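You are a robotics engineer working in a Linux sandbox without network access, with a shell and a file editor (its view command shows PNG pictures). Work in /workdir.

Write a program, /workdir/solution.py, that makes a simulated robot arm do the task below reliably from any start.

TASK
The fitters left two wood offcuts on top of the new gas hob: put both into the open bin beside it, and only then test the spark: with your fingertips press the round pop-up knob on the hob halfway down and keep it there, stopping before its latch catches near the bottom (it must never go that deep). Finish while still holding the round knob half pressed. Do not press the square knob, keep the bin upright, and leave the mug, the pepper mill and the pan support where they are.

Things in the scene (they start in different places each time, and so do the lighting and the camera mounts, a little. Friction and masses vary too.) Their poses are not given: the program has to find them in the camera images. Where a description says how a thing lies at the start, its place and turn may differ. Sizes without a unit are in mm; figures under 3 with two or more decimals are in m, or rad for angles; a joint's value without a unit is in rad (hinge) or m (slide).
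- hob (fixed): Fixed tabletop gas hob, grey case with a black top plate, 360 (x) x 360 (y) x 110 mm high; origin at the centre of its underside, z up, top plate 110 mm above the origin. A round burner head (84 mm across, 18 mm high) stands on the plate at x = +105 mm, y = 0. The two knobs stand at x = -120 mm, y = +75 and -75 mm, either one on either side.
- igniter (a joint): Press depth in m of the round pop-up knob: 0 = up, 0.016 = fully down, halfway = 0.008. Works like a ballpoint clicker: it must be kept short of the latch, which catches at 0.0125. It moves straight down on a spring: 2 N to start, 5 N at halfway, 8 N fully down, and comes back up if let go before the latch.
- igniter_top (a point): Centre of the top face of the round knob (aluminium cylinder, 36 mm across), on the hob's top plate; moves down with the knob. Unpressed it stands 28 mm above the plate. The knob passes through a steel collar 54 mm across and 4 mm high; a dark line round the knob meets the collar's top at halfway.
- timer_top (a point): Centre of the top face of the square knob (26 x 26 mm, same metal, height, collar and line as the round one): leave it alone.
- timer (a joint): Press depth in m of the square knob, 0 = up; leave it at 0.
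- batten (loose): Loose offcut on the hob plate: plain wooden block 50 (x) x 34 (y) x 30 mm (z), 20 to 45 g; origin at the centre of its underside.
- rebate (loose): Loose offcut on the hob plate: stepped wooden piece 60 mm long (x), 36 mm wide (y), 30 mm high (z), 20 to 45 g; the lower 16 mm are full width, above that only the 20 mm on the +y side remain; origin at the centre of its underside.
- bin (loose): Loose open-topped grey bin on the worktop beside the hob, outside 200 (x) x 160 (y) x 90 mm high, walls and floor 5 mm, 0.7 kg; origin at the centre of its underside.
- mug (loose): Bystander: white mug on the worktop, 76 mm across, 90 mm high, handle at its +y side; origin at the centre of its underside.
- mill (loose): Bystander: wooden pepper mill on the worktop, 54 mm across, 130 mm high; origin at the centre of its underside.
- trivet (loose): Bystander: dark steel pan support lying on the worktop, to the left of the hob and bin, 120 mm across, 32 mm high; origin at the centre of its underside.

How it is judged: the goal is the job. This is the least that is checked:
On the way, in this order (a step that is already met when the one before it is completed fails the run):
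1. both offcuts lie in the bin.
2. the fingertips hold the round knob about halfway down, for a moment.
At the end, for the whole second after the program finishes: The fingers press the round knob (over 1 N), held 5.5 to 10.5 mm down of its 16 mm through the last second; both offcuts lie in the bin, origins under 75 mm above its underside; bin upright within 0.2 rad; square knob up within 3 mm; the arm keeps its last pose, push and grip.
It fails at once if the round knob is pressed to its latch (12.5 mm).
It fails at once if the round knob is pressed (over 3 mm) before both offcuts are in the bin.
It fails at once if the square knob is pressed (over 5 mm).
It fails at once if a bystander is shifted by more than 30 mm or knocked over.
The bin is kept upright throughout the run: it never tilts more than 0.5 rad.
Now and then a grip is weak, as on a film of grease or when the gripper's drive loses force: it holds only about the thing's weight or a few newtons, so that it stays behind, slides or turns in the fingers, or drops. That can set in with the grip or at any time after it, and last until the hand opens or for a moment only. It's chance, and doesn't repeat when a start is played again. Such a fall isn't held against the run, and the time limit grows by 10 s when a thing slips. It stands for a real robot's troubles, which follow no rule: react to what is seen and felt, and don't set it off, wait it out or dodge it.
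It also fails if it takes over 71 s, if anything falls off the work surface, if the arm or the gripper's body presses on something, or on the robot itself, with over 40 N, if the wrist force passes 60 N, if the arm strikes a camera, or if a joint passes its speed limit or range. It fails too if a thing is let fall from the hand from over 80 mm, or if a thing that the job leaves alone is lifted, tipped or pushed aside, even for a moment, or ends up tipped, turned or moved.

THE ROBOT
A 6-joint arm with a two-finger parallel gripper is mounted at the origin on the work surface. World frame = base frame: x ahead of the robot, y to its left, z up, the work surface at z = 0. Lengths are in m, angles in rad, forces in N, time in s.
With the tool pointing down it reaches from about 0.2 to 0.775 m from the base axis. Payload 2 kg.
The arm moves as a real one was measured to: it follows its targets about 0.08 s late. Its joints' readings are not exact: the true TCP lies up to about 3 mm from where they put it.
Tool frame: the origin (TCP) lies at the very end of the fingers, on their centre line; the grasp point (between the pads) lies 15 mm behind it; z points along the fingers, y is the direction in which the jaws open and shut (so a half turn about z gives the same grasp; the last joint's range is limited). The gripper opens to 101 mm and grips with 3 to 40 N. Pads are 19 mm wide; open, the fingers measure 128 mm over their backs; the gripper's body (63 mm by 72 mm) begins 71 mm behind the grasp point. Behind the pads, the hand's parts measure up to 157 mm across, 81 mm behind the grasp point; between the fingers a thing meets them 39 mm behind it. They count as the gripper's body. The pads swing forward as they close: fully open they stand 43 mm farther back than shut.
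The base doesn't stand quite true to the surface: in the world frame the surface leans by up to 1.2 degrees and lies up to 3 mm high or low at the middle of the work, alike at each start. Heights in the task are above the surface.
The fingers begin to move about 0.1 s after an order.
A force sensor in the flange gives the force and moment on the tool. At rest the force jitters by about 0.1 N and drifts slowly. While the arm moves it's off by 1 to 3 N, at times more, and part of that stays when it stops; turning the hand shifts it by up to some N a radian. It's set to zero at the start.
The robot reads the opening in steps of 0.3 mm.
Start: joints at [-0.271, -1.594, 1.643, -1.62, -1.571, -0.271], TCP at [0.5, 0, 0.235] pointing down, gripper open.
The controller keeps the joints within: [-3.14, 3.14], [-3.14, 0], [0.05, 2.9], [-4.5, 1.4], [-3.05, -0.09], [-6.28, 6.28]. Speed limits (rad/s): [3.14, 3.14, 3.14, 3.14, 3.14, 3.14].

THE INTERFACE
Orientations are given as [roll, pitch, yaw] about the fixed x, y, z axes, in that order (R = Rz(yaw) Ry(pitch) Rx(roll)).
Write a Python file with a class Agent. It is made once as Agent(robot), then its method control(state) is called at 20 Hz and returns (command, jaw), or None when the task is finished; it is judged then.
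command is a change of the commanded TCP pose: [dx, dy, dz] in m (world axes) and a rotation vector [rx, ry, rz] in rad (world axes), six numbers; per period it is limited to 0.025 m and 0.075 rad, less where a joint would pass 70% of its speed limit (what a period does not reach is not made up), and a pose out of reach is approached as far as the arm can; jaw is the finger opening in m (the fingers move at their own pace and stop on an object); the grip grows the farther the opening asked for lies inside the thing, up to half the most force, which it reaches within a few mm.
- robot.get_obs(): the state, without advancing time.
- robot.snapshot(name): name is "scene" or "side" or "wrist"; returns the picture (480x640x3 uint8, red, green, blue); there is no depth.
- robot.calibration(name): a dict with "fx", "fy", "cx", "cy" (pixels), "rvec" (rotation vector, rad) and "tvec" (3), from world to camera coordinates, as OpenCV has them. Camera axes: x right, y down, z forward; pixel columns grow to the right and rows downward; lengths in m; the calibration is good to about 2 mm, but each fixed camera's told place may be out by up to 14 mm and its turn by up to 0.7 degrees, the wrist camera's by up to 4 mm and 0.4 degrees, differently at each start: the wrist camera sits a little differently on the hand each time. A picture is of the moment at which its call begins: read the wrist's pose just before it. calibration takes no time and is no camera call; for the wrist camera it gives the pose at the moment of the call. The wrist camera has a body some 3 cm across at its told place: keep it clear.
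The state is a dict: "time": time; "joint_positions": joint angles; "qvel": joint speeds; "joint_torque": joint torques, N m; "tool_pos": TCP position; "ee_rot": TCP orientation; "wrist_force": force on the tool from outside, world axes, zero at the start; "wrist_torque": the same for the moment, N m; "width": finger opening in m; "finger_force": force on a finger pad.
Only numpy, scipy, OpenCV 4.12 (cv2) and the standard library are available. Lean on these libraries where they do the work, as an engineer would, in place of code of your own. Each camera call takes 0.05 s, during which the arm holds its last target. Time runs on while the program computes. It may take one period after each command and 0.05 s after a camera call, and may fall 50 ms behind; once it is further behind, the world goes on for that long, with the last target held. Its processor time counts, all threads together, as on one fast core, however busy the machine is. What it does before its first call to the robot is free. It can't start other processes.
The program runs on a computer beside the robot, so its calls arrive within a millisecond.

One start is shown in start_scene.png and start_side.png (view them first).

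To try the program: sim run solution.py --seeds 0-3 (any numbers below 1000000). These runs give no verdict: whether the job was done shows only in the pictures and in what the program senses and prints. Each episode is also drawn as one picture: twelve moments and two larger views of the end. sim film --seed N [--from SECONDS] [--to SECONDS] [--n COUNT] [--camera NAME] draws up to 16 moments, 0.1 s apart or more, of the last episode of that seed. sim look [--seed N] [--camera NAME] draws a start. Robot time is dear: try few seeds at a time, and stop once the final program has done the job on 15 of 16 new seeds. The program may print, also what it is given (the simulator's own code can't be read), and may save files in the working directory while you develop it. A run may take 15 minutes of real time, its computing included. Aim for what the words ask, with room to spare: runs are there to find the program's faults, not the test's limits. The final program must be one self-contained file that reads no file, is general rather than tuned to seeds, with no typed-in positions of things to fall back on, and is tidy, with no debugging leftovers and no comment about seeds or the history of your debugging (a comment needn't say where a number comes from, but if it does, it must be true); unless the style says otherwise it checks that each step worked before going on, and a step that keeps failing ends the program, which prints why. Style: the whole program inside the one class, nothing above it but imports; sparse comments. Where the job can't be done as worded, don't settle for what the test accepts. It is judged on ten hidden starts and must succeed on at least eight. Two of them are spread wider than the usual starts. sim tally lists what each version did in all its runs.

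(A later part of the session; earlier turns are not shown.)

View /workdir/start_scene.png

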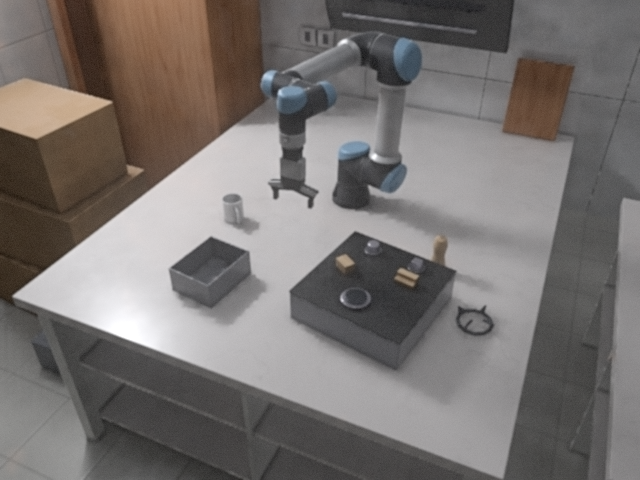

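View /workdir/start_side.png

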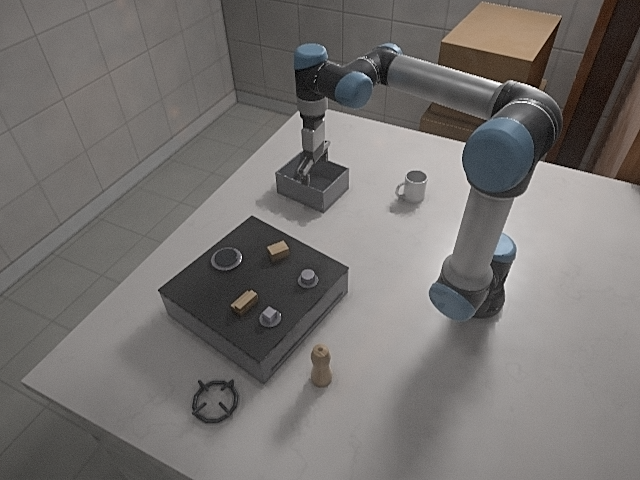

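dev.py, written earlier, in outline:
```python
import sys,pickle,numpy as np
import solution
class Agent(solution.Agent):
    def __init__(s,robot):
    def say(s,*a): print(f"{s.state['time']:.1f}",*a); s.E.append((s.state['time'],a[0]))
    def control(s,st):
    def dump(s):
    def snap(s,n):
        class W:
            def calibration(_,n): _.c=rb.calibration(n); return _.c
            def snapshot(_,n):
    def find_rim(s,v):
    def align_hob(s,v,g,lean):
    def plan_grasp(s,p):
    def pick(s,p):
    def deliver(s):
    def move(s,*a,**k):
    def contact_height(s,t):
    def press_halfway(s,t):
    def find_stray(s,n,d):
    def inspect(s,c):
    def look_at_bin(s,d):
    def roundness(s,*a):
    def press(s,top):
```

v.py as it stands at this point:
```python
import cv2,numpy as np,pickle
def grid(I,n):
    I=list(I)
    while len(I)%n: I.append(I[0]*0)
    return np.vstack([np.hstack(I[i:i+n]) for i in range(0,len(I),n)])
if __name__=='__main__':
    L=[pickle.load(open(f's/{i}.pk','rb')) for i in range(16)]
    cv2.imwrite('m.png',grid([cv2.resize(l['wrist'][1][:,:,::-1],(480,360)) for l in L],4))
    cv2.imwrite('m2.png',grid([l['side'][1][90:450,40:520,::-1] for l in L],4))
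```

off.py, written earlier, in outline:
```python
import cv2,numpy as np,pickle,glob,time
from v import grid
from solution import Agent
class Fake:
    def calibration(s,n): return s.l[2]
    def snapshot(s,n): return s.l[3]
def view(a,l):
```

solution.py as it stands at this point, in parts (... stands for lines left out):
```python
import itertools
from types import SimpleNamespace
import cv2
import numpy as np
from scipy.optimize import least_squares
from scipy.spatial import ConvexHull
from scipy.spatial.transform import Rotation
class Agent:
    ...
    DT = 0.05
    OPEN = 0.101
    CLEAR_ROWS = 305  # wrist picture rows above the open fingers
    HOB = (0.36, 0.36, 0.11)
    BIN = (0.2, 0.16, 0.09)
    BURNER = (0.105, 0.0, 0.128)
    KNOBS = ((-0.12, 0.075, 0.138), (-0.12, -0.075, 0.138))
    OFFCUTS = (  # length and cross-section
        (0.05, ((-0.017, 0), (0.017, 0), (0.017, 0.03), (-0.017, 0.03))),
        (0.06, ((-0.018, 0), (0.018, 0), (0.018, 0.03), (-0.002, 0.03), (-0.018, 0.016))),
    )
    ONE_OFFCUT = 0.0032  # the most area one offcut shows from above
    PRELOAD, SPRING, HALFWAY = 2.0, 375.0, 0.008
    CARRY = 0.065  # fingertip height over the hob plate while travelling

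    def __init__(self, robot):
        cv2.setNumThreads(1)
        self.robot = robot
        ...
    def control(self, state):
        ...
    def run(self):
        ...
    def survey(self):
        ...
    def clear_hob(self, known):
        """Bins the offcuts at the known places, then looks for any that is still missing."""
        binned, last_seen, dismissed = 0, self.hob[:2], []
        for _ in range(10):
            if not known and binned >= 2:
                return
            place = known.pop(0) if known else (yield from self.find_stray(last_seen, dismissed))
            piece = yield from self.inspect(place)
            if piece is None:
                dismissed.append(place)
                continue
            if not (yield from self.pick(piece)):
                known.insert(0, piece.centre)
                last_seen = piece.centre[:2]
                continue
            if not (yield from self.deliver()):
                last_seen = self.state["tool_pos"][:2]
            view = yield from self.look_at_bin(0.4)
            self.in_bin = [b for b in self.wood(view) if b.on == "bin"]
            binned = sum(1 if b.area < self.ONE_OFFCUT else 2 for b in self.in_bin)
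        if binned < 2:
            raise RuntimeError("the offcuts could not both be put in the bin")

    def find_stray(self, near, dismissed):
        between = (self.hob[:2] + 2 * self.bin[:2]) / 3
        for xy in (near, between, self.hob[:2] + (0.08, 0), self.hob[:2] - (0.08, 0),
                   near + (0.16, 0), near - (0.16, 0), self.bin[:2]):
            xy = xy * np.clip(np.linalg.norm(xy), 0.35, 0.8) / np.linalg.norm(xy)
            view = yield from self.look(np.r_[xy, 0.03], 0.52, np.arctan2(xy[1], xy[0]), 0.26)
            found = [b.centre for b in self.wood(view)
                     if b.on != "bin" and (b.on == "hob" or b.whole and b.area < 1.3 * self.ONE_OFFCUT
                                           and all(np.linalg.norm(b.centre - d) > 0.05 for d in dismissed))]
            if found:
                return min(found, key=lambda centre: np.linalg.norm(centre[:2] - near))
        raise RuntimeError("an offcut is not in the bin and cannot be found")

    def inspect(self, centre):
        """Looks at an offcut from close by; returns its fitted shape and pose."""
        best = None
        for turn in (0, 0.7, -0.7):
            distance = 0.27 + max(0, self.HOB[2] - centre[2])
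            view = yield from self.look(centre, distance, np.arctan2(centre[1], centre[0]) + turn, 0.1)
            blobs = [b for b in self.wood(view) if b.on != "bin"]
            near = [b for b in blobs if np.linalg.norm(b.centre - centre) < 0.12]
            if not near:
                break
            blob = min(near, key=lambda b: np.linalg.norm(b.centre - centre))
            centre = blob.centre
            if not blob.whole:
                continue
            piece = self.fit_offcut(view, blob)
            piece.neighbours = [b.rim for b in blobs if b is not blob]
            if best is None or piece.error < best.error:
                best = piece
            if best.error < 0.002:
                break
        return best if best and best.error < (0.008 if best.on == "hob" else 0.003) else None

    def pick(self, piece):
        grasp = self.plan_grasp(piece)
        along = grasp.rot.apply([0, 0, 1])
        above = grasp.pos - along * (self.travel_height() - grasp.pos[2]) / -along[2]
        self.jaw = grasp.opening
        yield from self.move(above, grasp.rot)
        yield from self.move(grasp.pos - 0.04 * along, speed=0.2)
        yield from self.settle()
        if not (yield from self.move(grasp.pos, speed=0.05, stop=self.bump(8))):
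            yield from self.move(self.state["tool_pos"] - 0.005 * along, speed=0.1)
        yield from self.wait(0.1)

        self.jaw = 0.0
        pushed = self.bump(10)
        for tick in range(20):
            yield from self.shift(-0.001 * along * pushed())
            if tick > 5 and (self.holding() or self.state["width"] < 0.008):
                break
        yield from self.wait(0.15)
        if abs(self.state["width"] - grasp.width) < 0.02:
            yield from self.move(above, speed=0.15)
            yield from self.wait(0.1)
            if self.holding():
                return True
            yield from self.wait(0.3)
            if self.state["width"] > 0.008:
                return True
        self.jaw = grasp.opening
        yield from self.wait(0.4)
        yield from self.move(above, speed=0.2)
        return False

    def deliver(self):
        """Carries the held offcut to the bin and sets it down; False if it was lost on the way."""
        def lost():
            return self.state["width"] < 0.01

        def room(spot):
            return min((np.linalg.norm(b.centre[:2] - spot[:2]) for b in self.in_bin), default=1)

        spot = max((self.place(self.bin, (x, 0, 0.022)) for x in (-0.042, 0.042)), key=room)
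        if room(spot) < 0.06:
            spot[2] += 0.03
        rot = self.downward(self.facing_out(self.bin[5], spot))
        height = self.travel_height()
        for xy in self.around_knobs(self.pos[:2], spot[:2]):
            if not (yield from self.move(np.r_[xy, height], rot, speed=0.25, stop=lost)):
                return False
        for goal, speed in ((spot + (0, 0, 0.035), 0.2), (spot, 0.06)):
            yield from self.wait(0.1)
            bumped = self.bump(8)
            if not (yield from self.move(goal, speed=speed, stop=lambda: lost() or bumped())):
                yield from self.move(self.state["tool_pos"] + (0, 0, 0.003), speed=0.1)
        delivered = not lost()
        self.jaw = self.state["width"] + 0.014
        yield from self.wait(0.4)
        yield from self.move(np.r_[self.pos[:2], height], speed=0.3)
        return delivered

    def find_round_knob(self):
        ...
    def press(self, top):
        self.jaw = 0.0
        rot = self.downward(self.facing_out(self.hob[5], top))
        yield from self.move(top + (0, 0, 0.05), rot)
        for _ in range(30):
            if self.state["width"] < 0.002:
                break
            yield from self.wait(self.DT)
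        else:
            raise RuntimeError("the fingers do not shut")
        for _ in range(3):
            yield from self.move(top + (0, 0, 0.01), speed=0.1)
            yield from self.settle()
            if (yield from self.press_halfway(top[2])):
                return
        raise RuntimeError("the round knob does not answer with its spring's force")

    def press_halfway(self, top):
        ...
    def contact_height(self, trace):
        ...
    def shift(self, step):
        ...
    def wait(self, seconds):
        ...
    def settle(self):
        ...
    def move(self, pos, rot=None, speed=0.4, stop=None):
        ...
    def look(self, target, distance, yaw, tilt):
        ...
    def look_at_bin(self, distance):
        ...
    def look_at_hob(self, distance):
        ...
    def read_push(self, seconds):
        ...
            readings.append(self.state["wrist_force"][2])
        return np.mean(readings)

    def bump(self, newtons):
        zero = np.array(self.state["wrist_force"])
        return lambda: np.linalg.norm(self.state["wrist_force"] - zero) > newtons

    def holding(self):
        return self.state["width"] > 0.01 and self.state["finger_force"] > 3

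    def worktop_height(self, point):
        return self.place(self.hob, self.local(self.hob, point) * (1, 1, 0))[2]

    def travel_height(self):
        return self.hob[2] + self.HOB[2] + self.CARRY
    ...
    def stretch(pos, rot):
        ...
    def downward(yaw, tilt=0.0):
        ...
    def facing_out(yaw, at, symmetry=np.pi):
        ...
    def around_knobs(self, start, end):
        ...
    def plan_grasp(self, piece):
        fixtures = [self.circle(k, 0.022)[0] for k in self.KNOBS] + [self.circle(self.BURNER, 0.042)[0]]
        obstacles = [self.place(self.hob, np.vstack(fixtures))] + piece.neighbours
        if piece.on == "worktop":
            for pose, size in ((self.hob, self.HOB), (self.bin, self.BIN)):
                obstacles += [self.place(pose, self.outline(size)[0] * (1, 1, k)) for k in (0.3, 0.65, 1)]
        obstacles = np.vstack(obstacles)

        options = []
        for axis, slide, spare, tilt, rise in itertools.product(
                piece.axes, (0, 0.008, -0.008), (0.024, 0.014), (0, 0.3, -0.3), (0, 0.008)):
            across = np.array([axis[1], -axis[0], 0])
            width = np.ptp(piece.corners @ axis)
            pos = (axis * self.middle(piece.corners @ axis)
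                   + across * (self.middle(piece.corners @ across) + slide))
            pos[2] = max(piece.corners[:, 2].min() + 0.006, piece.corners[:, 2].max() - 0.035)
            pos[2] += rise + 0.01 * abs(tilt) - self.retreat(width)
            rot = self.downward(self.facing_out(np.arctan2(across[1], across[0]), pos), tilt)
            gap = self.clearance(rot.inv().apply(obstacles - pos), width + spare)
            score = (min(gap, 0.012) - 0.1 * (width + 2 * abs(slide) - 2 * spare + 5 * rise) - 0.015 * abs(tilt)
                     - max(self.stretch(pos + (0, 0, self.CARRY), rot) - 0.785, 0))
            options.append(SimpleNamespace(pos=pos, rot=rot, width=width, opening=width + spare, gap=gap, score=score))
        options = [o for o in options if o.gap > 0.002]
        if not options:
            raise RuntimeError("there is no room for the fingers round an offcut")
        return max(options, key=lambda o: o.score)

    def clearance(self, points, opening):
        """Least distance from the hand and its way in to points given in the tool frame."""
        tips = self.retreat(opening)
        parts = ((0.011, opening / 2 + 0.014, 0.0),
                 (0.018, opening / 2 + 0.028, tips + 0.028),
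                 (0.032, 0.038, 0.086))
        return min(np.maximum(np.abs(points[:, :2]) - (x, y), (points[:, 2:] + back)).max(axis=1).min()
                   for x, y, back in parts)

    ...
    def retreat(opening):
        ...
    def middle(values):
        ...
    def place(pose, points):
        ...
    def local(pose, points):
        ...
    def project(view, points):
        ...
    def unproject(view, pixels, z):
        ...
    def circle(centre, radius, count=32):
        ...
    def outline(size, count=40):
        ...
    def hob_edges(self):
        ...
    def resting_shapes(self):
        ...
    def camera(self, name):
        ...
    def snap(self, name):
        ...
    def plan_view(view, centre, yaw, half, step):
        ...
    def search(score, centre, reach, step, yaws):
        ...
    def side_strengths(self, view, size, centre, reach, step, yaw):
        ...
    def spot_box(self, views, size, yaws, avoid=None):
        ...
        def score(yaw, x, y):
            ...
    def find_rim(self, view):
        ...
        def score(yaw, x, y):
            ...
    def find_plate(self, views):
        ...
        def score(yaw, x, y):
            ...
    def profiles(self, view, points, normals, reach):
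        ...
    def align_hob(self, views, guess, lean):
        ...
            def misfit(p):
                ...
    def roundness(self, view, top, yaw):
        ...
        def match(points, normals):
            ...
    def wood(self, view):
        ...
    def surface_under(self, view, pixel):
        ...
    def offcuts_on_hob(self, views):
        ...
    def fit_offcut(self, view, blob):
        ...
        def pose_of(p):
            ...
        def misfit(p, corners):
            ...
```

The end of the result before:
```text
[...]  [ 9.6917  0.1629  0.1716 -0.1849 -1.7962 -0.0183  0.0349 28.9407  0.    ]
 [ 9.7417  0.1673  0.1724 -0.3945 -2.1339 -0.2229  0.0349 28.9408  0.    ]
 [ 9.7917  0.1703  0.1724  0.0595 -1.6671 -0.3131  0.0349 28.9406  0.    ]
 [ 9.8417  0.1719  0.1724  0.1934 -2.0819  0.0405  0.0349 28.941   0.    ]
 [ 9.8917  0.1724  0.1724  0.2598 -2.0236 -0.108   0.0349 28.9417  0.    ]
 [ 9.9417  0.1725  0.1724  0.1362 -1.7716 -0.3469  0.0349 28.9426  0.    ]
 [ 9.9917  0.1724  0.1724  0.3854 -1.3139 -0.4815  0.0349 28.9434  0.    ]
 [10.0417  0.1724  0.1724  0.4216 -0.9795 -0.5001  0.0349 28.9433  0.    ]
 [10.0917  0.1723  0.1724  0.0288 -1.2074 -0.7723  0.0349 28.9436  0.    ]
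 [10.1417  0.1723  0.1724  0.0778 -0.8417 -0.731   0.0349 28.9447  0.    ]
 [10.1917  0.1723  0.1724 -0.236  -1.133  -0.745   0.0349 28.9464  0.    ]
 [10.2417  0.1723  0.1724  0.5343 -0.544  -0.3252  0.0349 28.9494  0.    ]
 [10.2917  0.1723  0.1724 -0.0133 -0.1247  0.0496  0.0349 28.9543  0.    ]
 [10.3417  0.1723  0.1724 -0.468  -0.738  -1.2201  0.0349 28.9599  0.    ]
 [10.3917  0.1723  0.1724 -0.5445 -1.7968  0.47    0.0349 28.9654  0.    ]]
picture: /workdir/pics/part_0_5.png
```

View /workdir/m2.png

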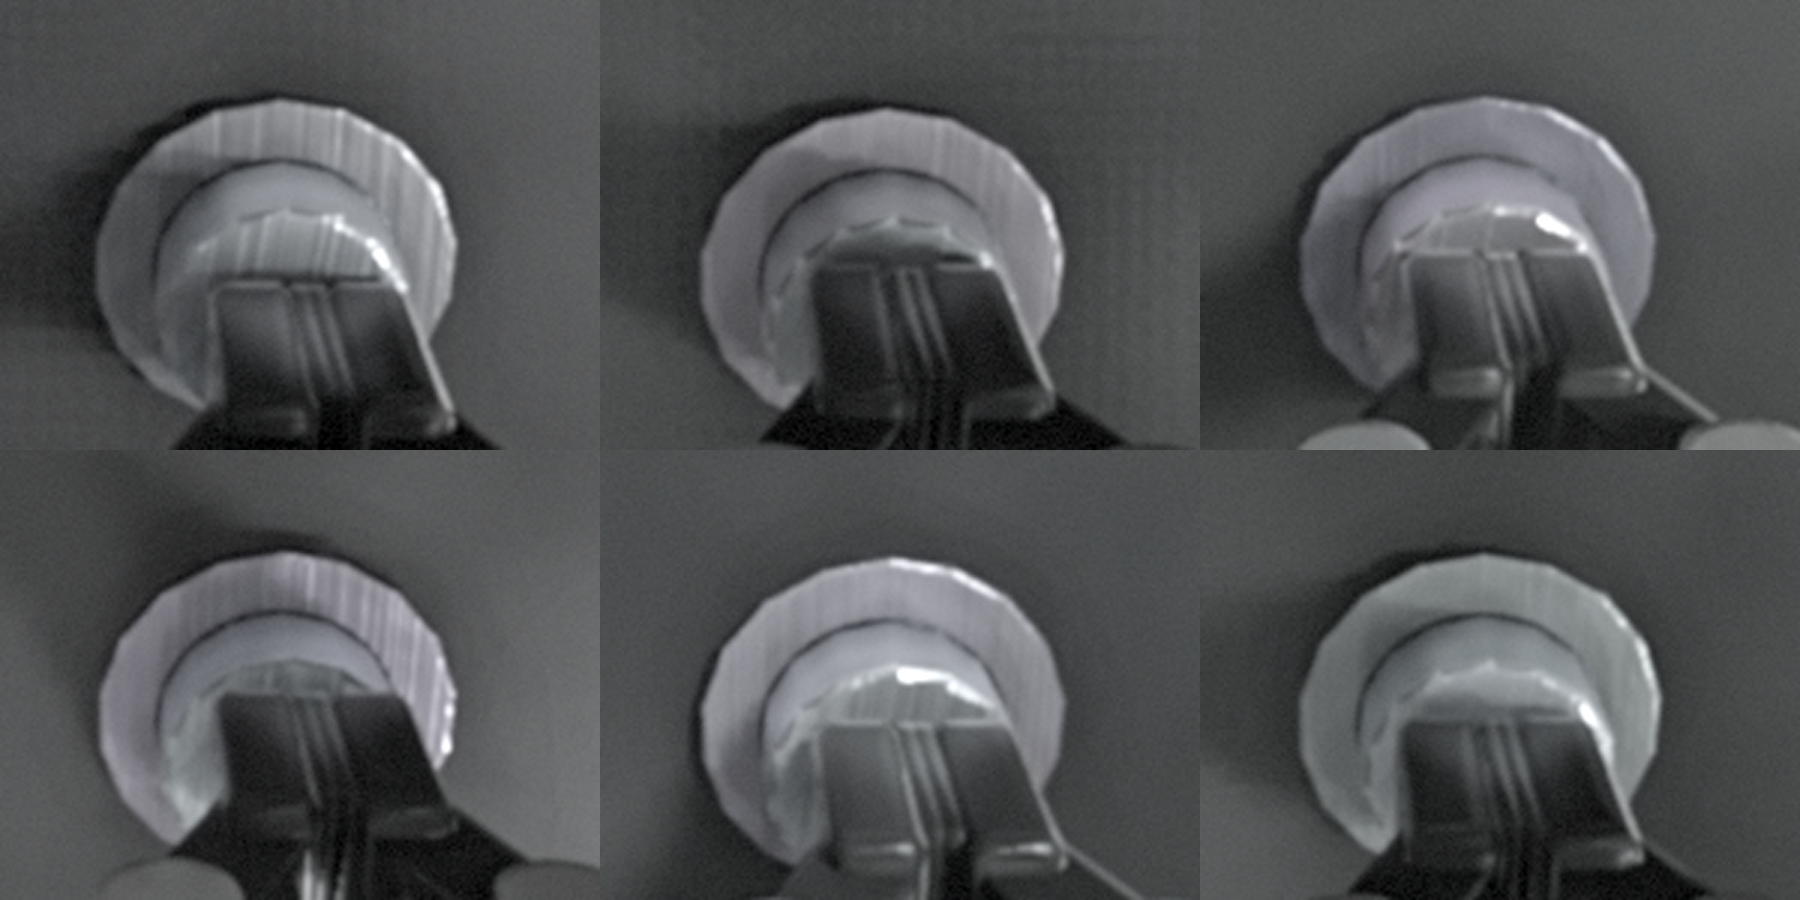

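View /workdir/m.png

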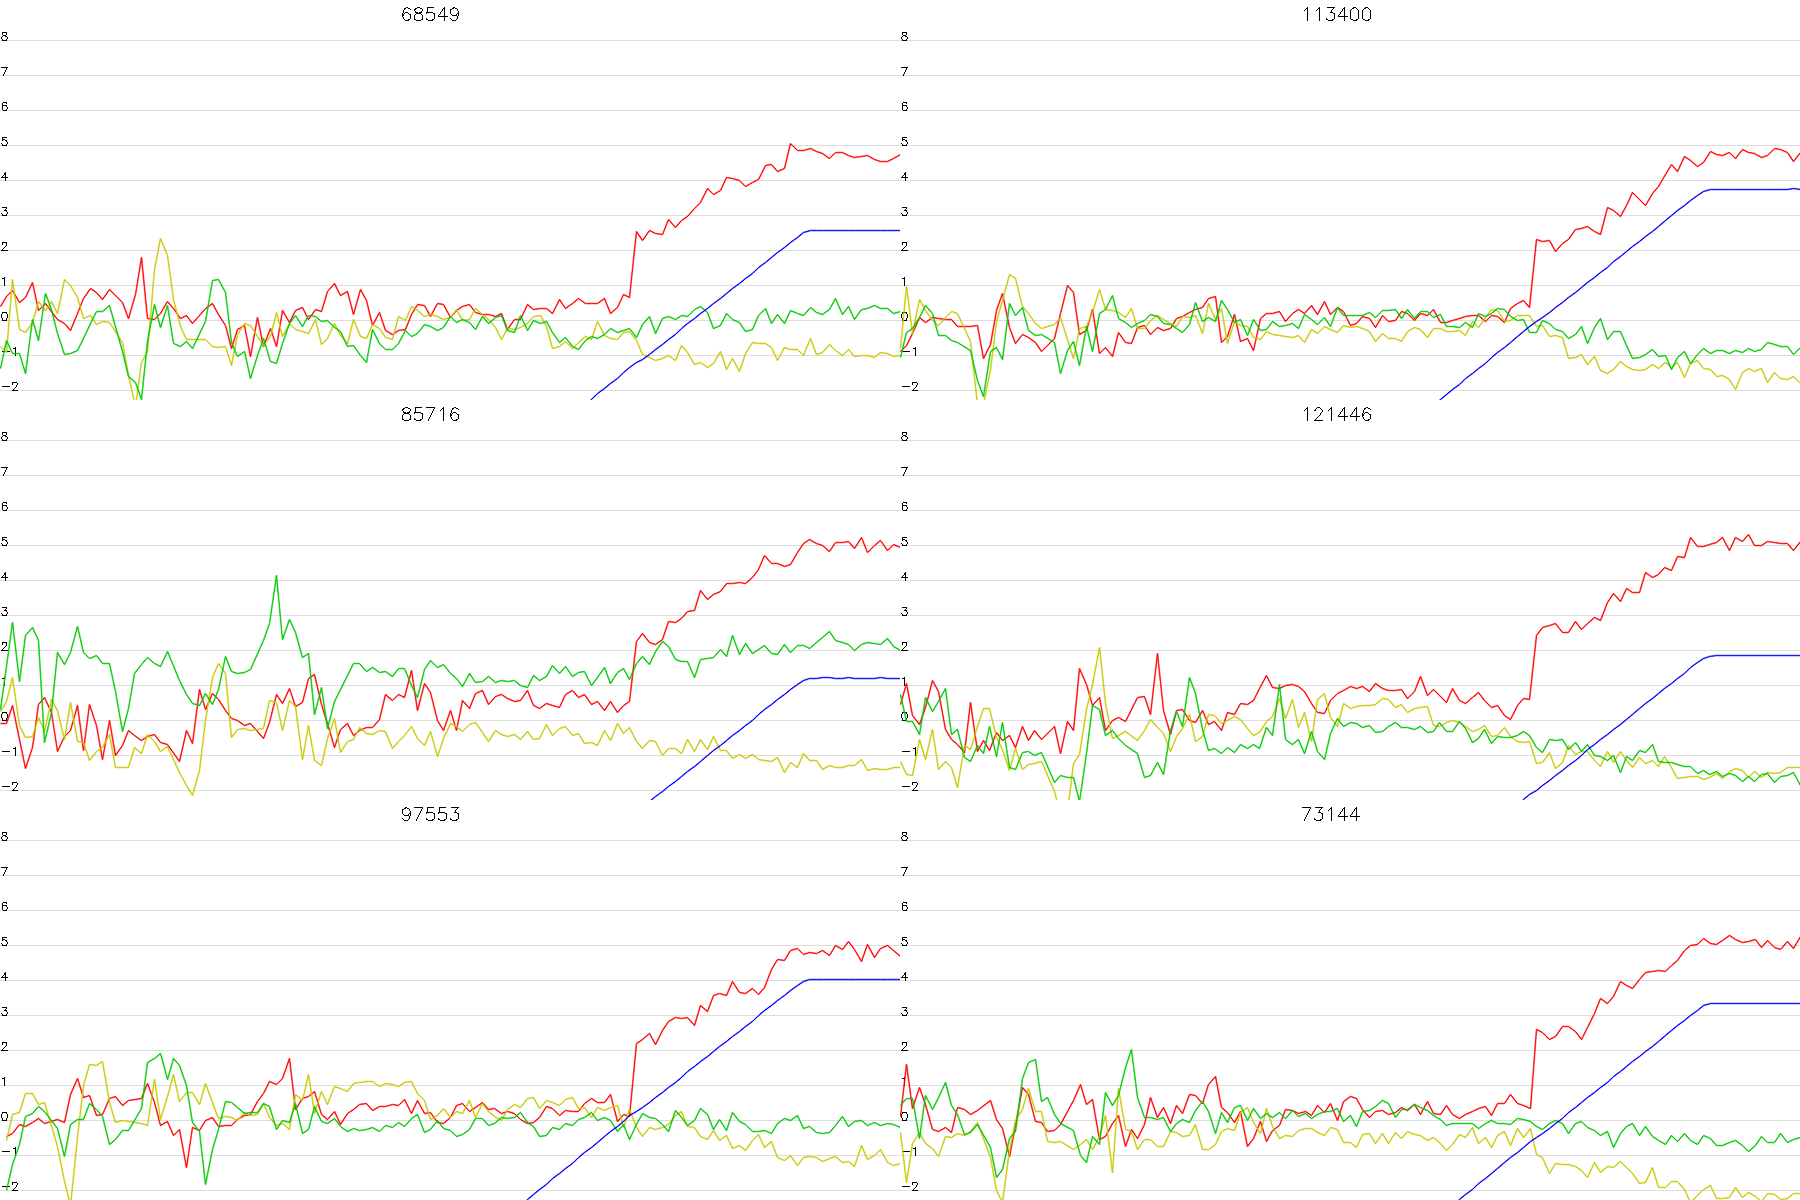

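```bash
cd /workdir; sed -i 's/min() + 0.006, piece/min() + 0.0085, piece/; s/top + (0, 0, 0.01), speed=0.1/top + (0, 0, 0.012), speed=0.1/' solution.py
cat > dev2.py <<'E'
import sys,numpy as np
sys.path.insert(0,'/workdir')
import dev
class Agent(dev.Agent):
    n=0;carry=False;t0=None
    def deliver(s):
        s.carry=True; r=yield from super().deliver(); s.carry=False; return r
    def control(s,st):
        r=super().control(st)
        if r and s.carry and s.t0 is None and np.abs(s.local(s.hob,st['tool_pos'])[:2]).max()>0.175:
            s.t0=st['time']; s.say('FORCED DROP',st['tool_pos'])
        if r and s.t0 and st['time']<s.t0+.12: return r[0],.07
        return r
E
sim run dev2.py --seeds 3,8,10,13 | grep -v -e printed
```

```text
seed 3: ran (50.03 s, 0.17 s of it while the program computed)
  peaks (forces smoothed over 0.04 s; joint_speed as a share of its limit): {'wrist_N': 4.91, 'joint_speed': 0.43}
    2.0 rim [ 0.654  -0.2988 -0.175 ] 0.89
    4.9 hob [ 0.6411  0.1688 -0.0006 -0.0034 -0.0092  0.1628] 0.99
    6.1 grasp hob 10 h30 err0.9 w36 open60 gap25 [0.6689 0.0935 0.1142] [ 0.   -0.15]
    9.7 picked True 0.0352 20.5
    10.7 FORCED DROP [ 0.653  -0.0155  0.1744]
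    11.3 STOPPED [ 0.6277 -0.1881  0.1744] [-0.4591  0.1291 -1.1863] 0.004828000000000001
    11.3 delivered False
    12.3 bin has [('worktop', 2508)]
    14.9 grasp hob 8 h30 err0.8 w34 open58 gap44 [0.6004 0.2778 0.1136] [ 0.   -0.13]
    18.8 picked True 0.0335 19.6
    25.7 delivered True
    26.5 bin has [('bin', 2183), ('worktop', 2499)]
    27.5 SEARCH [ 0.6303 -0.1711] [ 0.6307 -0.1474  0.0149]
    28.5 grasp worktop 10 h30 err0.5 w36 open50 gap12 [ 0.625  -0.1424  0.0042] [ 0.  -0.8]
    34.4 picked True 0.0355 19.5
    38.8 delivered True
    39.7 bin has [('bin', 2186), ('bin', 2543)]
    42.5 press [0.5106 0.2226 0.1376] [1.3, -0.91, 1.4, -0.8]
    48.7 half True touch-seen mm 0.3 depth 7.6
    48.7 end, mm under seen top 7.4 [(-12.1, 0.01), (7.7, 4.5)]
    log 113400
seed 8: ran (26.83 s, 0.13 s of it while the program computed)
  peaks (forces smoothed over 0.04 s; joint_speed as a share of its limit): {'wrist_N': 4.45, 'joint_speed': 0.52}
    1.2 rim [ 0.5569  0.1693 -0.075 ] 0.82
    3.6 hob [ 0.5446 -0.1661  0.     -0.007  -0.0081  0.2478] 0.94
    4.9 grasp hob 10 h30 err0.9 w36 open60 gap16 [ 0.5642 -0.0749  0.1141] [0.   0.27]
    8.7 picked True 0.0352 20.1
    9.4 FORCED DROP [0.5457 0.0188 0.175 ]
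    10.1 STOPPED [0.5169 0.163  0.175 ] [-0.4766  0.6316  0.3357] 0.004828000000000001
    10.1 delivered False
    10.9 bin has [('worktop', 2183)]
    13.0 grasp hob 8 h30 err1.2 w50 open74 gap33 [ 0.5202 -0.2728  0.1111] [ 0.  -0.3]
    16.6 picked True 0.0497 22.0
    22.8 delivered True
    23.6 bin has [('bin', 1901), ('worktop', 2150)]
    24.4 SEARCH [0.5186 0.1545] [0.5429 0.0582 0.0139]
    Stopped at 25.5 s: there is no room for the fingers round an offcut
    log 107222
seed 10: ran (50.18 s, 0.12 s of it while the program computed)
  peaks (forces smoothed over 0.04 s; joint_speed as a share of its limit): {'wrist_N': 4.81, 'joint_speed': 0.5}
    1.4 rim [0.5524 0.2078 0.17  ] 0.88
    4.2 hob [ 0.5951 -0.2167 -0.0013 -0.0024 -0.0089 -0.0534] 0.99
    5.4 grasp hob 10 h30 err1.0 w36 open60 gap25 [ 0.6498 -0.1071  0.1133] [0.   0.21]
    9.1 picked True 0.0355 19.7
    9.9 FORCED DROP [ 0.6187 -0.038   0.1737]
    10.5 STOPPED [0.5487 0.1172 0.1737] [ 0.5566 -1.7343 -0.4865] 0.005112
    10.5 delivered False
    11.4 bin has [('worktop', 2415)]
    13.7 grasp hob 8 h30 err1.2 w34 open58 gap51 [ 0.6084 -0.2925  0.1138] [0.   0.41]
    18.0 picked True 0.0335 20.6
    24.5 delivered True
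    25.4 bin has [('bin', 2077), ('worktop', 2414)]
    26.3 SEARCH [0.5558 0.1017] [0.5936 0.0058 0.0131]
    27.4 grasp worktop 10 h30 err0.8 w60 open84 gap22 [ 0.5935  0.0049 -0.0015] [-0.3  -1.38]
    34.5 picked True 0.0596 23.0
    39.8 delivered True
    40.7 bin has [('bin', 2087), ('bin', 2383)]
    43.3 press [ 0.4694 -0.2857  0.1374] [-0.83, 1.01, -0.34, 1.38]
    48.8 half True touch-seen mm 4.3 depth 7.6
    48.8 end, mm under seen top 3.4 [(-12.0, 0.14), (3.8, 4.85)]
    log 95984
seed 13: ran (49.98 s, 0.12 s of it while the program computed)
  peaks (forces smoothed over 0.04 s; joint_speed as a share of its limit): {'wrist_N': 4.97, 'joint_speed': 0.43}
    1.3 rim [ 0.5474 -0.171  -0.26  ] 0.8
    3.9 hob [ 0.6251  0.2198 -0.0006 -0.0084 -0.0067  0.268 ] 1.0
    5.2 grasp hob 8 h30 err1.0 w34 open58 gap18 [0.6891 0.1477 0.1152] [ 0.   -0.73]
    9.5 picked True 0.0335 20.2
    10.5 FORCED DROP [0.6231 0.0361 0.1745]
    11.1 STOPPED [ 0.5418 -0.1011  0.1744] [0.4941 1.1251 0.1709] 0.009372
    11.1 delivered False
    12.0 bin has [('worktop', 1105)]
    14.1 grasp hob 10 h30 err0.9 w36 open60 gap59 [0.5972 0.2731 0.1132] [0.   0.24]
    17.7 picked True 0.0355 19.2
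    23.8 delivered True
    24.7 bin has [('bin', 2526), ('worktop', 1100)]
    25.5 SEARCH [ 0.5498 -0.0878] [ 0.616  -0.085   0.0163]
    26.6 grasp worktop 8 h30 err1.0 w50 open74 gap16 [ 0.614  -0.0771  0.0051] [0.3 1.4]
    33.8 picked True 0.0494 21.1
    39.2 delivered True
    40.1 bin has [('bin', 2548), ('bin', 2061)]
    42.4 press [0.4881 0.2612 0.1373] [1.11, -0.41, 1.35, -0.72]
    48.6 half True touch-seen mm 0.1 depth 7.7
    48.6 end, mm under seen top 7.6 [(-12.1, 0.19), (7.9, 5.42)]
    log 58806
seed 3 drawn, picture: /workdir/pics/film_35_3.png
seed 8 drawn, picture: /workdir/pics/film_35_8.png
seed 10 drawn, picture: /workdir/pics/film_35_10.png
seed 13 drawn, picture: /workdir/pics/film_35_13.png
4 run
```

```bash
cd /workdir; python3 -c "
import pickle,numpy as np,cv2
from v import grid
I=[]
for k,t in (('113400',28.5),('107222',25.5),('95984',27.4),('58806',26.6)):
    L=pickle.load(open(f'r/{k}.pk','rb'))['L']
    I.append(min(L,key=lambda l:abs(l[1]['time']-t))[3][:,:,::-1])
cv2.imwrite('m2.png',grid(I,2))"
```

View /workdir/m2.png

View /workdir/pics/film_35_13.png

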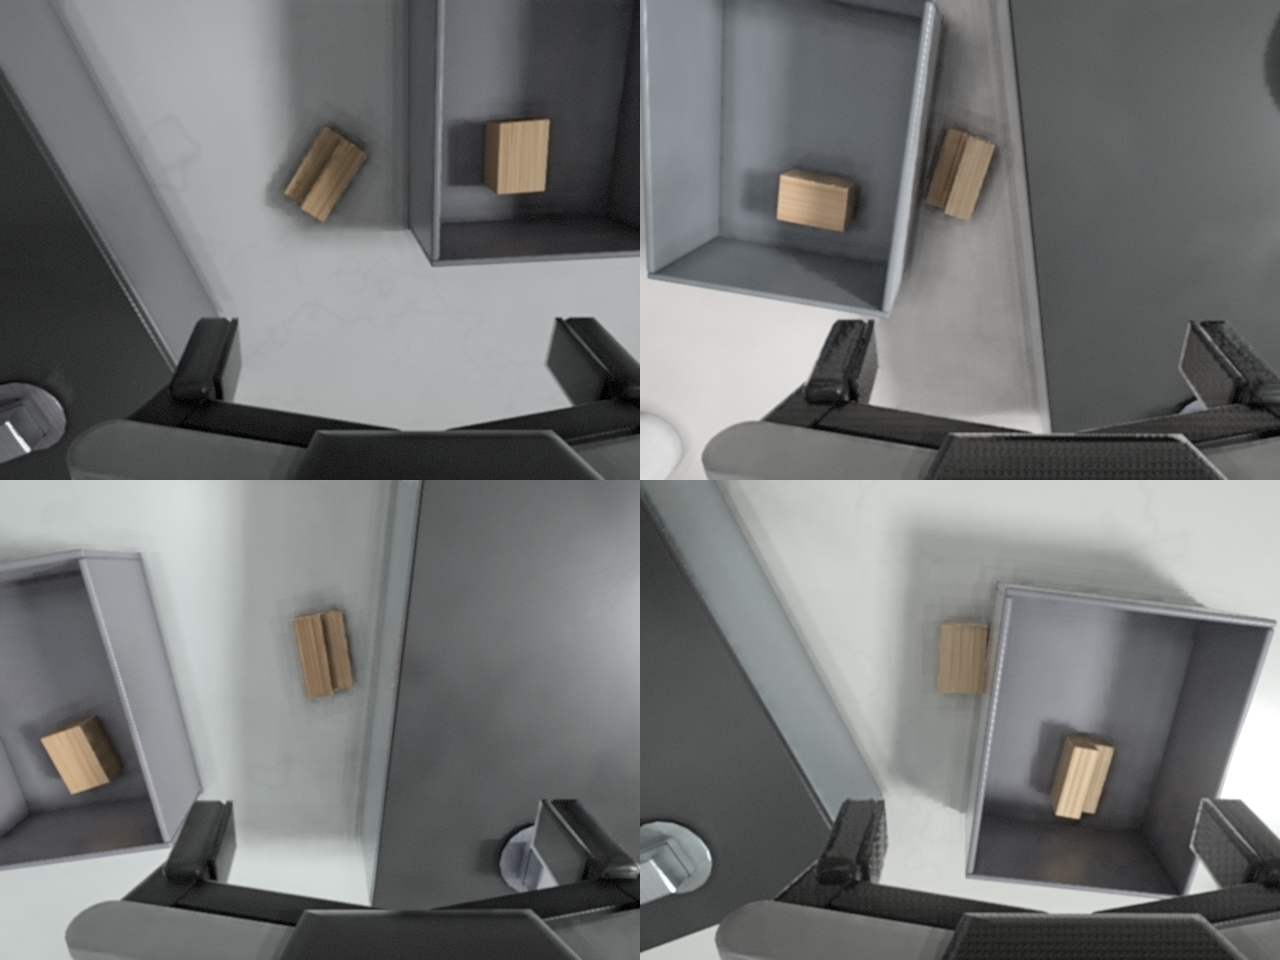

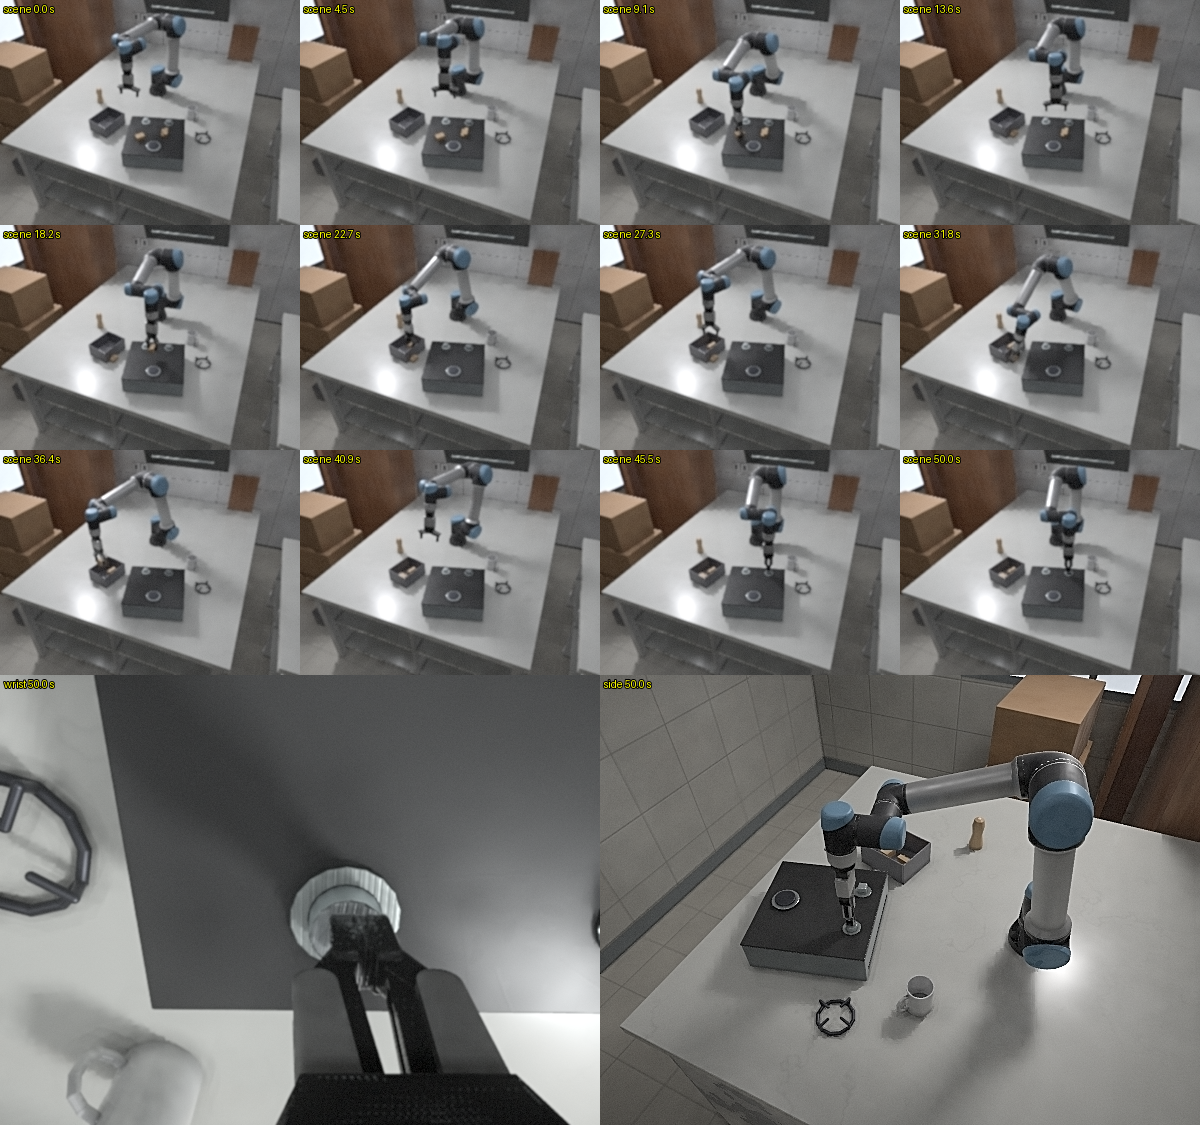

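```bash
cd /workdir; python3 - <<'E'
s=open('solution.py').read()
i=s.index('        options = []\n');j=s.index('    def clearance')
s=s[:i]+'''        for tilts, twists in (((0, 0.3, -0.3), (0,)), (np.linspace(-0.3, 0.3, 7), (0, 0.15, -0.15))):
            options = itertools.product(piece.axes, (0, 0.008, -0.008), (0.024, 0.014), (0, 0.007), tilts, twists)
            best = max((self.rate_grasp(piece, obstacles, *option) for option in options), key=lambda g: g.score)
            if best.gap > 0.006:
                break
        if best.gap < 0.001:
            raise RuntimeError("there is no room for the fingers round an offcut")
        return best

    def rate_grasp(self, piece, obstacles, axis, slide, spare, rise, tilt, twist):
        across = np.array([axis[1], -axis[0], 0])
        width = np.ptp(piece.corners @ axis)
        pos = axis * self.middle(piece.corners @ axis) + across * (self.middle(piece.corners @ across) + slide)
        pos[2] = max(piece.corners[:, 2].min() + 0.0085, piece.corners[:, 2].max() - 0.035)
        pos[2] += rise + 0.01 * abs(tilt) - self.retreat(width)
        rot = self.downward(self.facing_out(np.arctan2(across[1], across[0]) + twist, pos), tilt)
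        gap = self.clearance((obstacles - pos) @ rot.as_matrix(), width + spare)
        cost = 0.1 * (width + 2 * abs(slide) - 2 * spare + 5 * rise) + 0.015 * (abs(tilt) + abs(twist))
        cost += max(self.stretch(pos + (0, 0, self.CARRY), rot) - 0.785, 0)
        score = min(gap, 0.012) + 3 * min(gap - 0.006, 0) - cost
        return SimpleNamespace(pos=pos, rot=rot, width=width, opening=width + spare, gap=gap, score=score)

'''+s[j:]
open('solution.py','w').write(s)
E
cat > off2.py <<'E'
from off import *
for k,t in (('113400',28.5),('107222',25.5),('95984',27.4),('58806',26.6)):
    D=pickle.load(open(f'r/{k}.pk','rb'));a=Agent(Fake());a.hob=D['hob'];a.bin=D['bin']
    v=view(a,min(D['L'],key=lambda l:abs(l[1]['time']-t)))
    for b in a.wood(v):
        if b.on=='worktop':
            p=a.fit_offcut(v,b);p.neighbours=[];t=time.time()
            try: g=a.plan_grasp(p);print(k,g.gap,g.width,g.opening,g.pos,g.rot.as_euler('xyz'),time.time()-t)
            except RuntimeError as e: print(k,e)
for f in glob.glob('r/*.pk'):
    D=pickle.load(open(f,'rb'));a=Agent(Fake());a.hob=D['hob'];a.bin=D['bin']
    for l in D['L'][2:]:
        v=view(a,l)
        for b in a.wood(v):
            if b.on=='worktop' and b.centre[0]<.45: print(f,b.centre,b.whole,round(b.area*1e6),round(a.fit_offcut(v,b).error*1e3,1))
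E
python3 off2.py
```

```text
113400 0.011604680140301263 0.03600000000000003 0.05000000000000003 [ 0.625  -0.1424  0.0042] [ 3.1416  0.     -0.8018] 0.026605844497680664
107222 there is no room for the fingers round an offcut
95984 0.02200580362157517 0.06000000000000005 0.08400000000000005 [ 0.5935  0.0049 -0.0015] [ 3.1416 -0.3    -1.3839] 0.025716781616210938
58806 0.016043148443447328 0.050000000000000044 0.07400000000000004 [ 0.614  -0.0771  0.0051] [3.1416 0.3    1.3979] 0.026015281677246094
r/73144.pk [0.2997 0.3822 0.0093] False 764 11.0
r/73144.pk [0.2753 0.3898 0.0091] False 3214 4.7
r/121446.pk [0.2759 0.4056 0.0068] False 849 10.3
r/121446.pk [0.2739 0.4053 0.0067] False 1111 8.2
r/121446.pk [0.2513 0.4148 0.0065] False 2989 4.4
r/85716.pk [ 0.2531 -0.3845  0.0108] False 1316 7.1
r/85716.pk [ 0.2557 -0.3853  0.0109] False 1275 8.1
r/85716.pk [ 0.2458 -0.371   0.0107] False 1531 8.5
r/104339.pk [0.2036 0.406  0.0077] False 2438 3.6
r/72844.pk [ 0.2661 -0.3425  0.0126] False 622 12.5
r/107222.pk [ 0.314  -0.3888  0.0139] False 464 15.3
```

```bash
cd /workdir; cat > off3.py <<'E'
from off import *
D=pickle.load(open(f'r/107222.pk','rb'));a=Agent(Fake());a.hob=D['hob'];a.bin=D['bin']
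v=view(a,D['L'][-1]);G=[]
o=a.rate_grasp
def rg(*x):
    g=o(*x);G.append((g.gap,g.width,x[3:]));return g
a.rate_grasp=rg
for b in a.wood(v):
    if b.on=='worktop':
        p=a.fit_offcut(v,b);p.neighbours=[];c=p.corners.mean(0);print(a.local(a.hob,c),a.local(a.bin,c))
        try: a.plan_grasp(p)
        except RuntimeError: pass
for g in sorted(G,key=lambda g:-g[0])[:5]: print(g)
E
python3 off3.py
```

```text
[0.0537 0.2216 0.0152] [-0.0066 -0.1081  0.0156]
(np.float64(0.0008315666039387104), np.float64(0.06000000000000005), (0.008, 0.024, 0.007, np.float64(0.0), 0.15))
(np.float64(0.0008315666039387104), np.float64(0.06000000000000005), (0.008, 0.014, 0.007, np.float64(0.0), 0.15))
(np.float64(0.0002570274905519532), np.float64(0.06000000000000005), (0, 0.024, 0.007, np.float64(0.0), 0.15))
(np.float64(0.0002570274905519532), np.float64(0.06000000000000005), (0, 0.014, 0.007, np.float64(0.0), 0.15))
(np.float64(-0.0006183172813865462), np.float64(0.06000000000000005), (0, 0.024, 0.007, np.float64(-0.1), 0.15))
```

```bash
cd /workdir; python3 - <<'E'
s=open('solution.py').read()
def between(a,b,new):
    global s
    i=s.index(a);j=s.index(b,i);s=s[:i]+new+s[j:]
def rep(a,b):
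    global s
    assert s.count(a)==1,a
    s=s.replace(a,b)
between('        binned, last_seen','    def find_stray','''        last_seen, dismissed = self.hob[:2], []
        for _ in range(10):
            place = known.pop(0) if known else (yield from self.find_stray(last_seen, dismissed))
            piece = yield from self.inspect(place)
            if piece is None:
                dismissed.append(place)
            elif not (yield from self.pick(piece)):
                known.append(piece.centre)
                last_seen = piece.centre[:2]
            else:
                if not (yield from self.deliver()):
                    last_seen = self.state["tool_pos"][:2]
                view = yield from self.look_at_bin(0.4)
                self.in_bin = [b for b in self.wood(view) if b.on == "bin"]

            area = sum(b.area for b in self.in_bin) / self.ONE_OFFCUT
            if area > 1.25 or not known and (area > 1 or len(self.in_bin) > 1):
                return
        raise RuntimeError("the offcuts could not both be put in the bin")

''')
rep('ONE_OFFCUT = 0.0032  # the most area one offcut shows from above','ONE_OFFCUT = 0.003  # a little more area than the larger offcut shows from above')
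rep('best.on == "hob" else 0.003)','best.on == "hob" else 0.0022)')
rep('best.gap < 0.001','best.gap < 0')
rep('''        yield from self.move(grasp.pos - 0.04 * along, speed=0.2)
''','''        speed = 0.2 if grasp.gap > 0.006 else 0.07
        if not (yield from self.move(grasp.pos - 0.04 * along, speed=speed, stop=self.bump(12))):
            yield from self.move(above, speed=0.2)
            return False
''')
rep('''        delivered = not lost()
''','''        delivered = not lost()
        if delivered and self.pos[2] > spot[2] + 0.04:
            raise RuntimeError("something blocks the way down into the bin")
''')
rep('''            yield from self.move(above, speed=0.15)
            yield from self.wait(0.1)
            if self.holding():
                return True
            yield from self.wait(0.3)
            if self.state["width"] > 0.008:
                return True
''','''            yield from self.move(above, speed=0.15)
            yield from self.wait(0.1 if self.gripping() else 0.4)
            if not self.empty():
                return True
''')
rep('(self.holding() or self.state["width"] < 0.008)','(self.gripping() or self.empty())')
rep('''    def holding(self):
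        return self.state["width"] > 0.01 and self.state["finger_force"] > 3
''','''    def empty(self):
        return self.state["width"] < 0.01

    def gripping(self):
        return not self.empty() and self.state["finger_force"] > 3
''')
rep('''        def lost():
            return self.state["width"] < 0.01

''','')
s=s.replace('stop=lost','stop=self.empty').replace('lost()','self.empty()')
open('solution.py','w').write(s)
E
sim run dev2.py --seeds 8 | grep -v -e printed;  sim run dev.py --seeds 9,11,12,14,15 | grep -v -e printed -e drawn -e 'end, mm'
```

```text
seed 8: ran (27.02 s, 0.32 s of it while the program computed)
  peaks (forces smoothed over 0.04 s; joint_speed as a share of its limit): {'wrist_N': 4.48, 'joint_speed': 0.52}
    1.3 rim [ 0.5569  0.1693 -0.075 ] 0.82
    3.7 hob [ 0.5447 -0.1661  0.     -0.0074 -0.0085  0.248 ] 0.95
    5.0 grasp hob 10 h30 err0.9 w36 open60 gap16 [ 0.5642 -0.0749  0.1141] [0.   0.27]
    8.8 picked True 0.0352 20.2
    9.6 FORCED DROP [0.5457 0.0188 0.175 ]
    10.2 STOPPED [0.5169 0.163  0.175 ] [0.4505 0.5108 0.0274] 0.004828000000000001
    10.2 delivered False
    11.1 bin has [('worktop', 2091)]
    13.1 grasp hob 8 h30 err1.3 w50 open74 gap33 [ 0.5202 -0.2728  0.1111] [ 0.  -0.3]
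    16.8 picked True 0.0497 21.9
    22.9 delivered True
    23.8 bin has [('bin', 1901), ('worktop', 2062)]
    24.5 SEARCH [0.5186 0.1545] [0.5398 0.0583 0.0138]
    Stopped at 25.6 s: there is no room for the fingers round an offcut
    log 107222
seed 8 drawn, picture: /workdir/pics/film_36_8.png
1 run
seed 9: ran (60.58 s, 0.13 s of it while the program computed)
  peaks (forces smoothed over 0.04 s; joint_speed as a share of its limit): {'wrist_N': 4.84, 'joint_speed': 0.44}
    1.7 rim [ 0.5606 -0.2779  0.195 ] 0.75
    5.1 hob [ 0.4982  0.3116 -0.003  -0.0073 -0.0087  0.4996] 1.0
    6.3 grasp hob 10 h30 err1.4 w36 open60 gap58 [0.49   0.2682 0.1113] [0.  0.9]
    10.0 picked True 0.0355 15.7
    16.8 delivered True
    17.6 bin has [('bin', 2498)]
    20.7 grasp hob 8 h30 err1.1 w34 open58 gap15 [0.3771 0.4033 0.1102] [ 0.   -0.54]
    26.4 picked False 0.0559 0.0
    28.3 grasp hob 8 h30 err1.1 w34 open58 gap15 [0.3773 0.4036 0.1102] [ 0.   -0.55]
    34.0 picked False 0.0559 0.0
    36.0 grasp hob 8 h30 err1.1 w34 open58 gap15 [0.3775 0.4038 0.1102] [ 0.   -0.55]
    40.9 picked True 0.0335 20.0
    49.3 delivered True
    50.2 bin has [('bin', 2542), ('bin', 2023)]
    53.3 press [0.4267 0.1882 0.1356] [-0.62, 1.26, -0.59, 1.41]
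    59.2 half True touch-seen mm 1.7 depth 7.6
    log 52863
seed 11: ran (40.81 s, 0.21 s of it while the program computed)
  peaks (forces smoothed over 0.04 s; joint_speed as a share of its limit): {'wrist_N': 4.8, 'joint_speed': 0.42}
    1.6 rim [ 0.5552  0.2548 -0.175 ] 0.85
    4.4 hob [ 0.6599 -0.1473 -0.001  -0.007  -0.0117 -0.1336] 1.0
    5.7 grasp hob 10 h30 err0.8 w36 open60 gap57 [ 0.687  -0.0206  0.1126] [ 0.  -1.6]
    10.8 picked True 0.0352 19.9
    16.3 delivered True
    17.2 bin has [('bin', 2496)]
    19.6 grasp hob 8 h30 err1.3 w34 open58 gap31 [ 0.6129 -0.2801  0.1144] [0.   0.15]
    23.6 picked True 0.0335 20.0
    30.3 delivered True
    31.2 bin has [('bin', 2499), ('bin', 2016)]
    33.8 press [ 0.5291 -0.2041  0.1385] [-0.56, 1.07, -0.34, 1.35]
    39.5 half True touch-seen mm 3.0 depth 7.5
    log 91564
seed 12: ran (37.15 s, 0.1 s of it while the program computed)
  peaks (forces smoothed over 0.04 s; joint_speed as a share of its limit): {'wrist_N': 4.93, 'joint_speed': 0.37}
    1.1 rim [ 0.5672 -0.096  -0.205 ] 0.83
    3.4 hob [ 0.6029  0.2268 -0.0004 -0.0061 -0.0098  0.0118] 0.99
    4.6 grasp hob 10 h30 err0.7 w36 open60 gap37 [0.6045 0.1424 0.1145] [0.   1.19]
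    9.0 picked True 0.0355 19.1
    14.0 delivered True
    14.8 bin has [('bin', 2403)]
    16.8 grasp hob 8 h30 err0.6 w34 open58 gap21 [0.6398 0.3125 0.1142] [0.   0.49]
    20.4 picked True 0.0335 20.3
    26.4 delivered True
    27.2 bin has [('bin', 2401), ('bin', 1993)]
    29.6 press [0.4815 0.2996 0.1374] [1.17, -0.53, 1.31, -0.68]
    35.8 half True touch-seen mm -0.3 depth 7.6
    log 77013
seed 14: ran (37.07 s, 0.07 s of it while the program computed)
  peaks (forces smoothed over 0.04 s; joint_speed as a share of its limit): {'wrist_N': 4.84, 'joint_speed': 0.45}
    1.4 rim [ 0.6431 -0.1529  0.11  ] 0.78
    3.6 hob [ 0.6304  0.1378 -0.0004 -0.0058 -0.0094  0.1105] 0.87
    5.9 grasp hob 10 h30 err1.2 w36 open60 gap48 [0.6435 0.0817 0.1144] [0.   0.36]
    9.7 picked True 0.0355 19.4
    14.5 delivered True
    15.4 bin has [('bin', 2372)]
    17.2 grasp hob 8 h30 err1.4 w34 open58 gap44 [0.5818 0.229  0.1134] [0.   0.55]
    20.8 picked True 0.0335 19.6
    26.6 delivered True
    27.5 bin has [('bin', 2391), ('bin', 1918)]
    29.7 press [0.502  0.1988 0.137 ] [1.31, -0.49, 1.42, -0.73]
    35.7 half True touch-seen mm 1.2 depth 7.6
    log 68965
seed 15: ran (41.38 s, 0.08 s of it while the program computed)
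  peaks (forces smoothed over 0.04 s; joint_speed as a share of its limit): {'wrist_N': 4.76, 'joint_speed': 0.41}
    1.6 rim [ 0.5661  0.2645 -0.075 ] 0.77
    4.5 hob [ 0.6071 -0.2095  0.0028 -0.0037 -0.0037  0.1204] 1.0
    5.7 grasp hob 8 h30 err0.7 w34 open58 gap63 [ 0.5827 -0.0913  0.1171] [0.   0.99]
    10.3 picked True 0.0335 20.4
    16.0 delivered True
    16.8 bin has [('bin', 1945)]
    19.3 grasp hob 10 h30 err0.8 w36 open60 gap19 [ 0.6498 -0.2894  0.1176] [ 0.   -0.95]
    23.2 picked True 0.0352 19.5
    30.1 delivered True
    31.0 bin has [('bin', 1952), ('bin', 2305)]
    33.9 press [ 0.4978 -0.2988  0.1415] [-0.47, 1.24, -0.38, 1.28]
    40.0 half True touch-seen mm 0.6 depth 7.5
    log 50282
5 run
```

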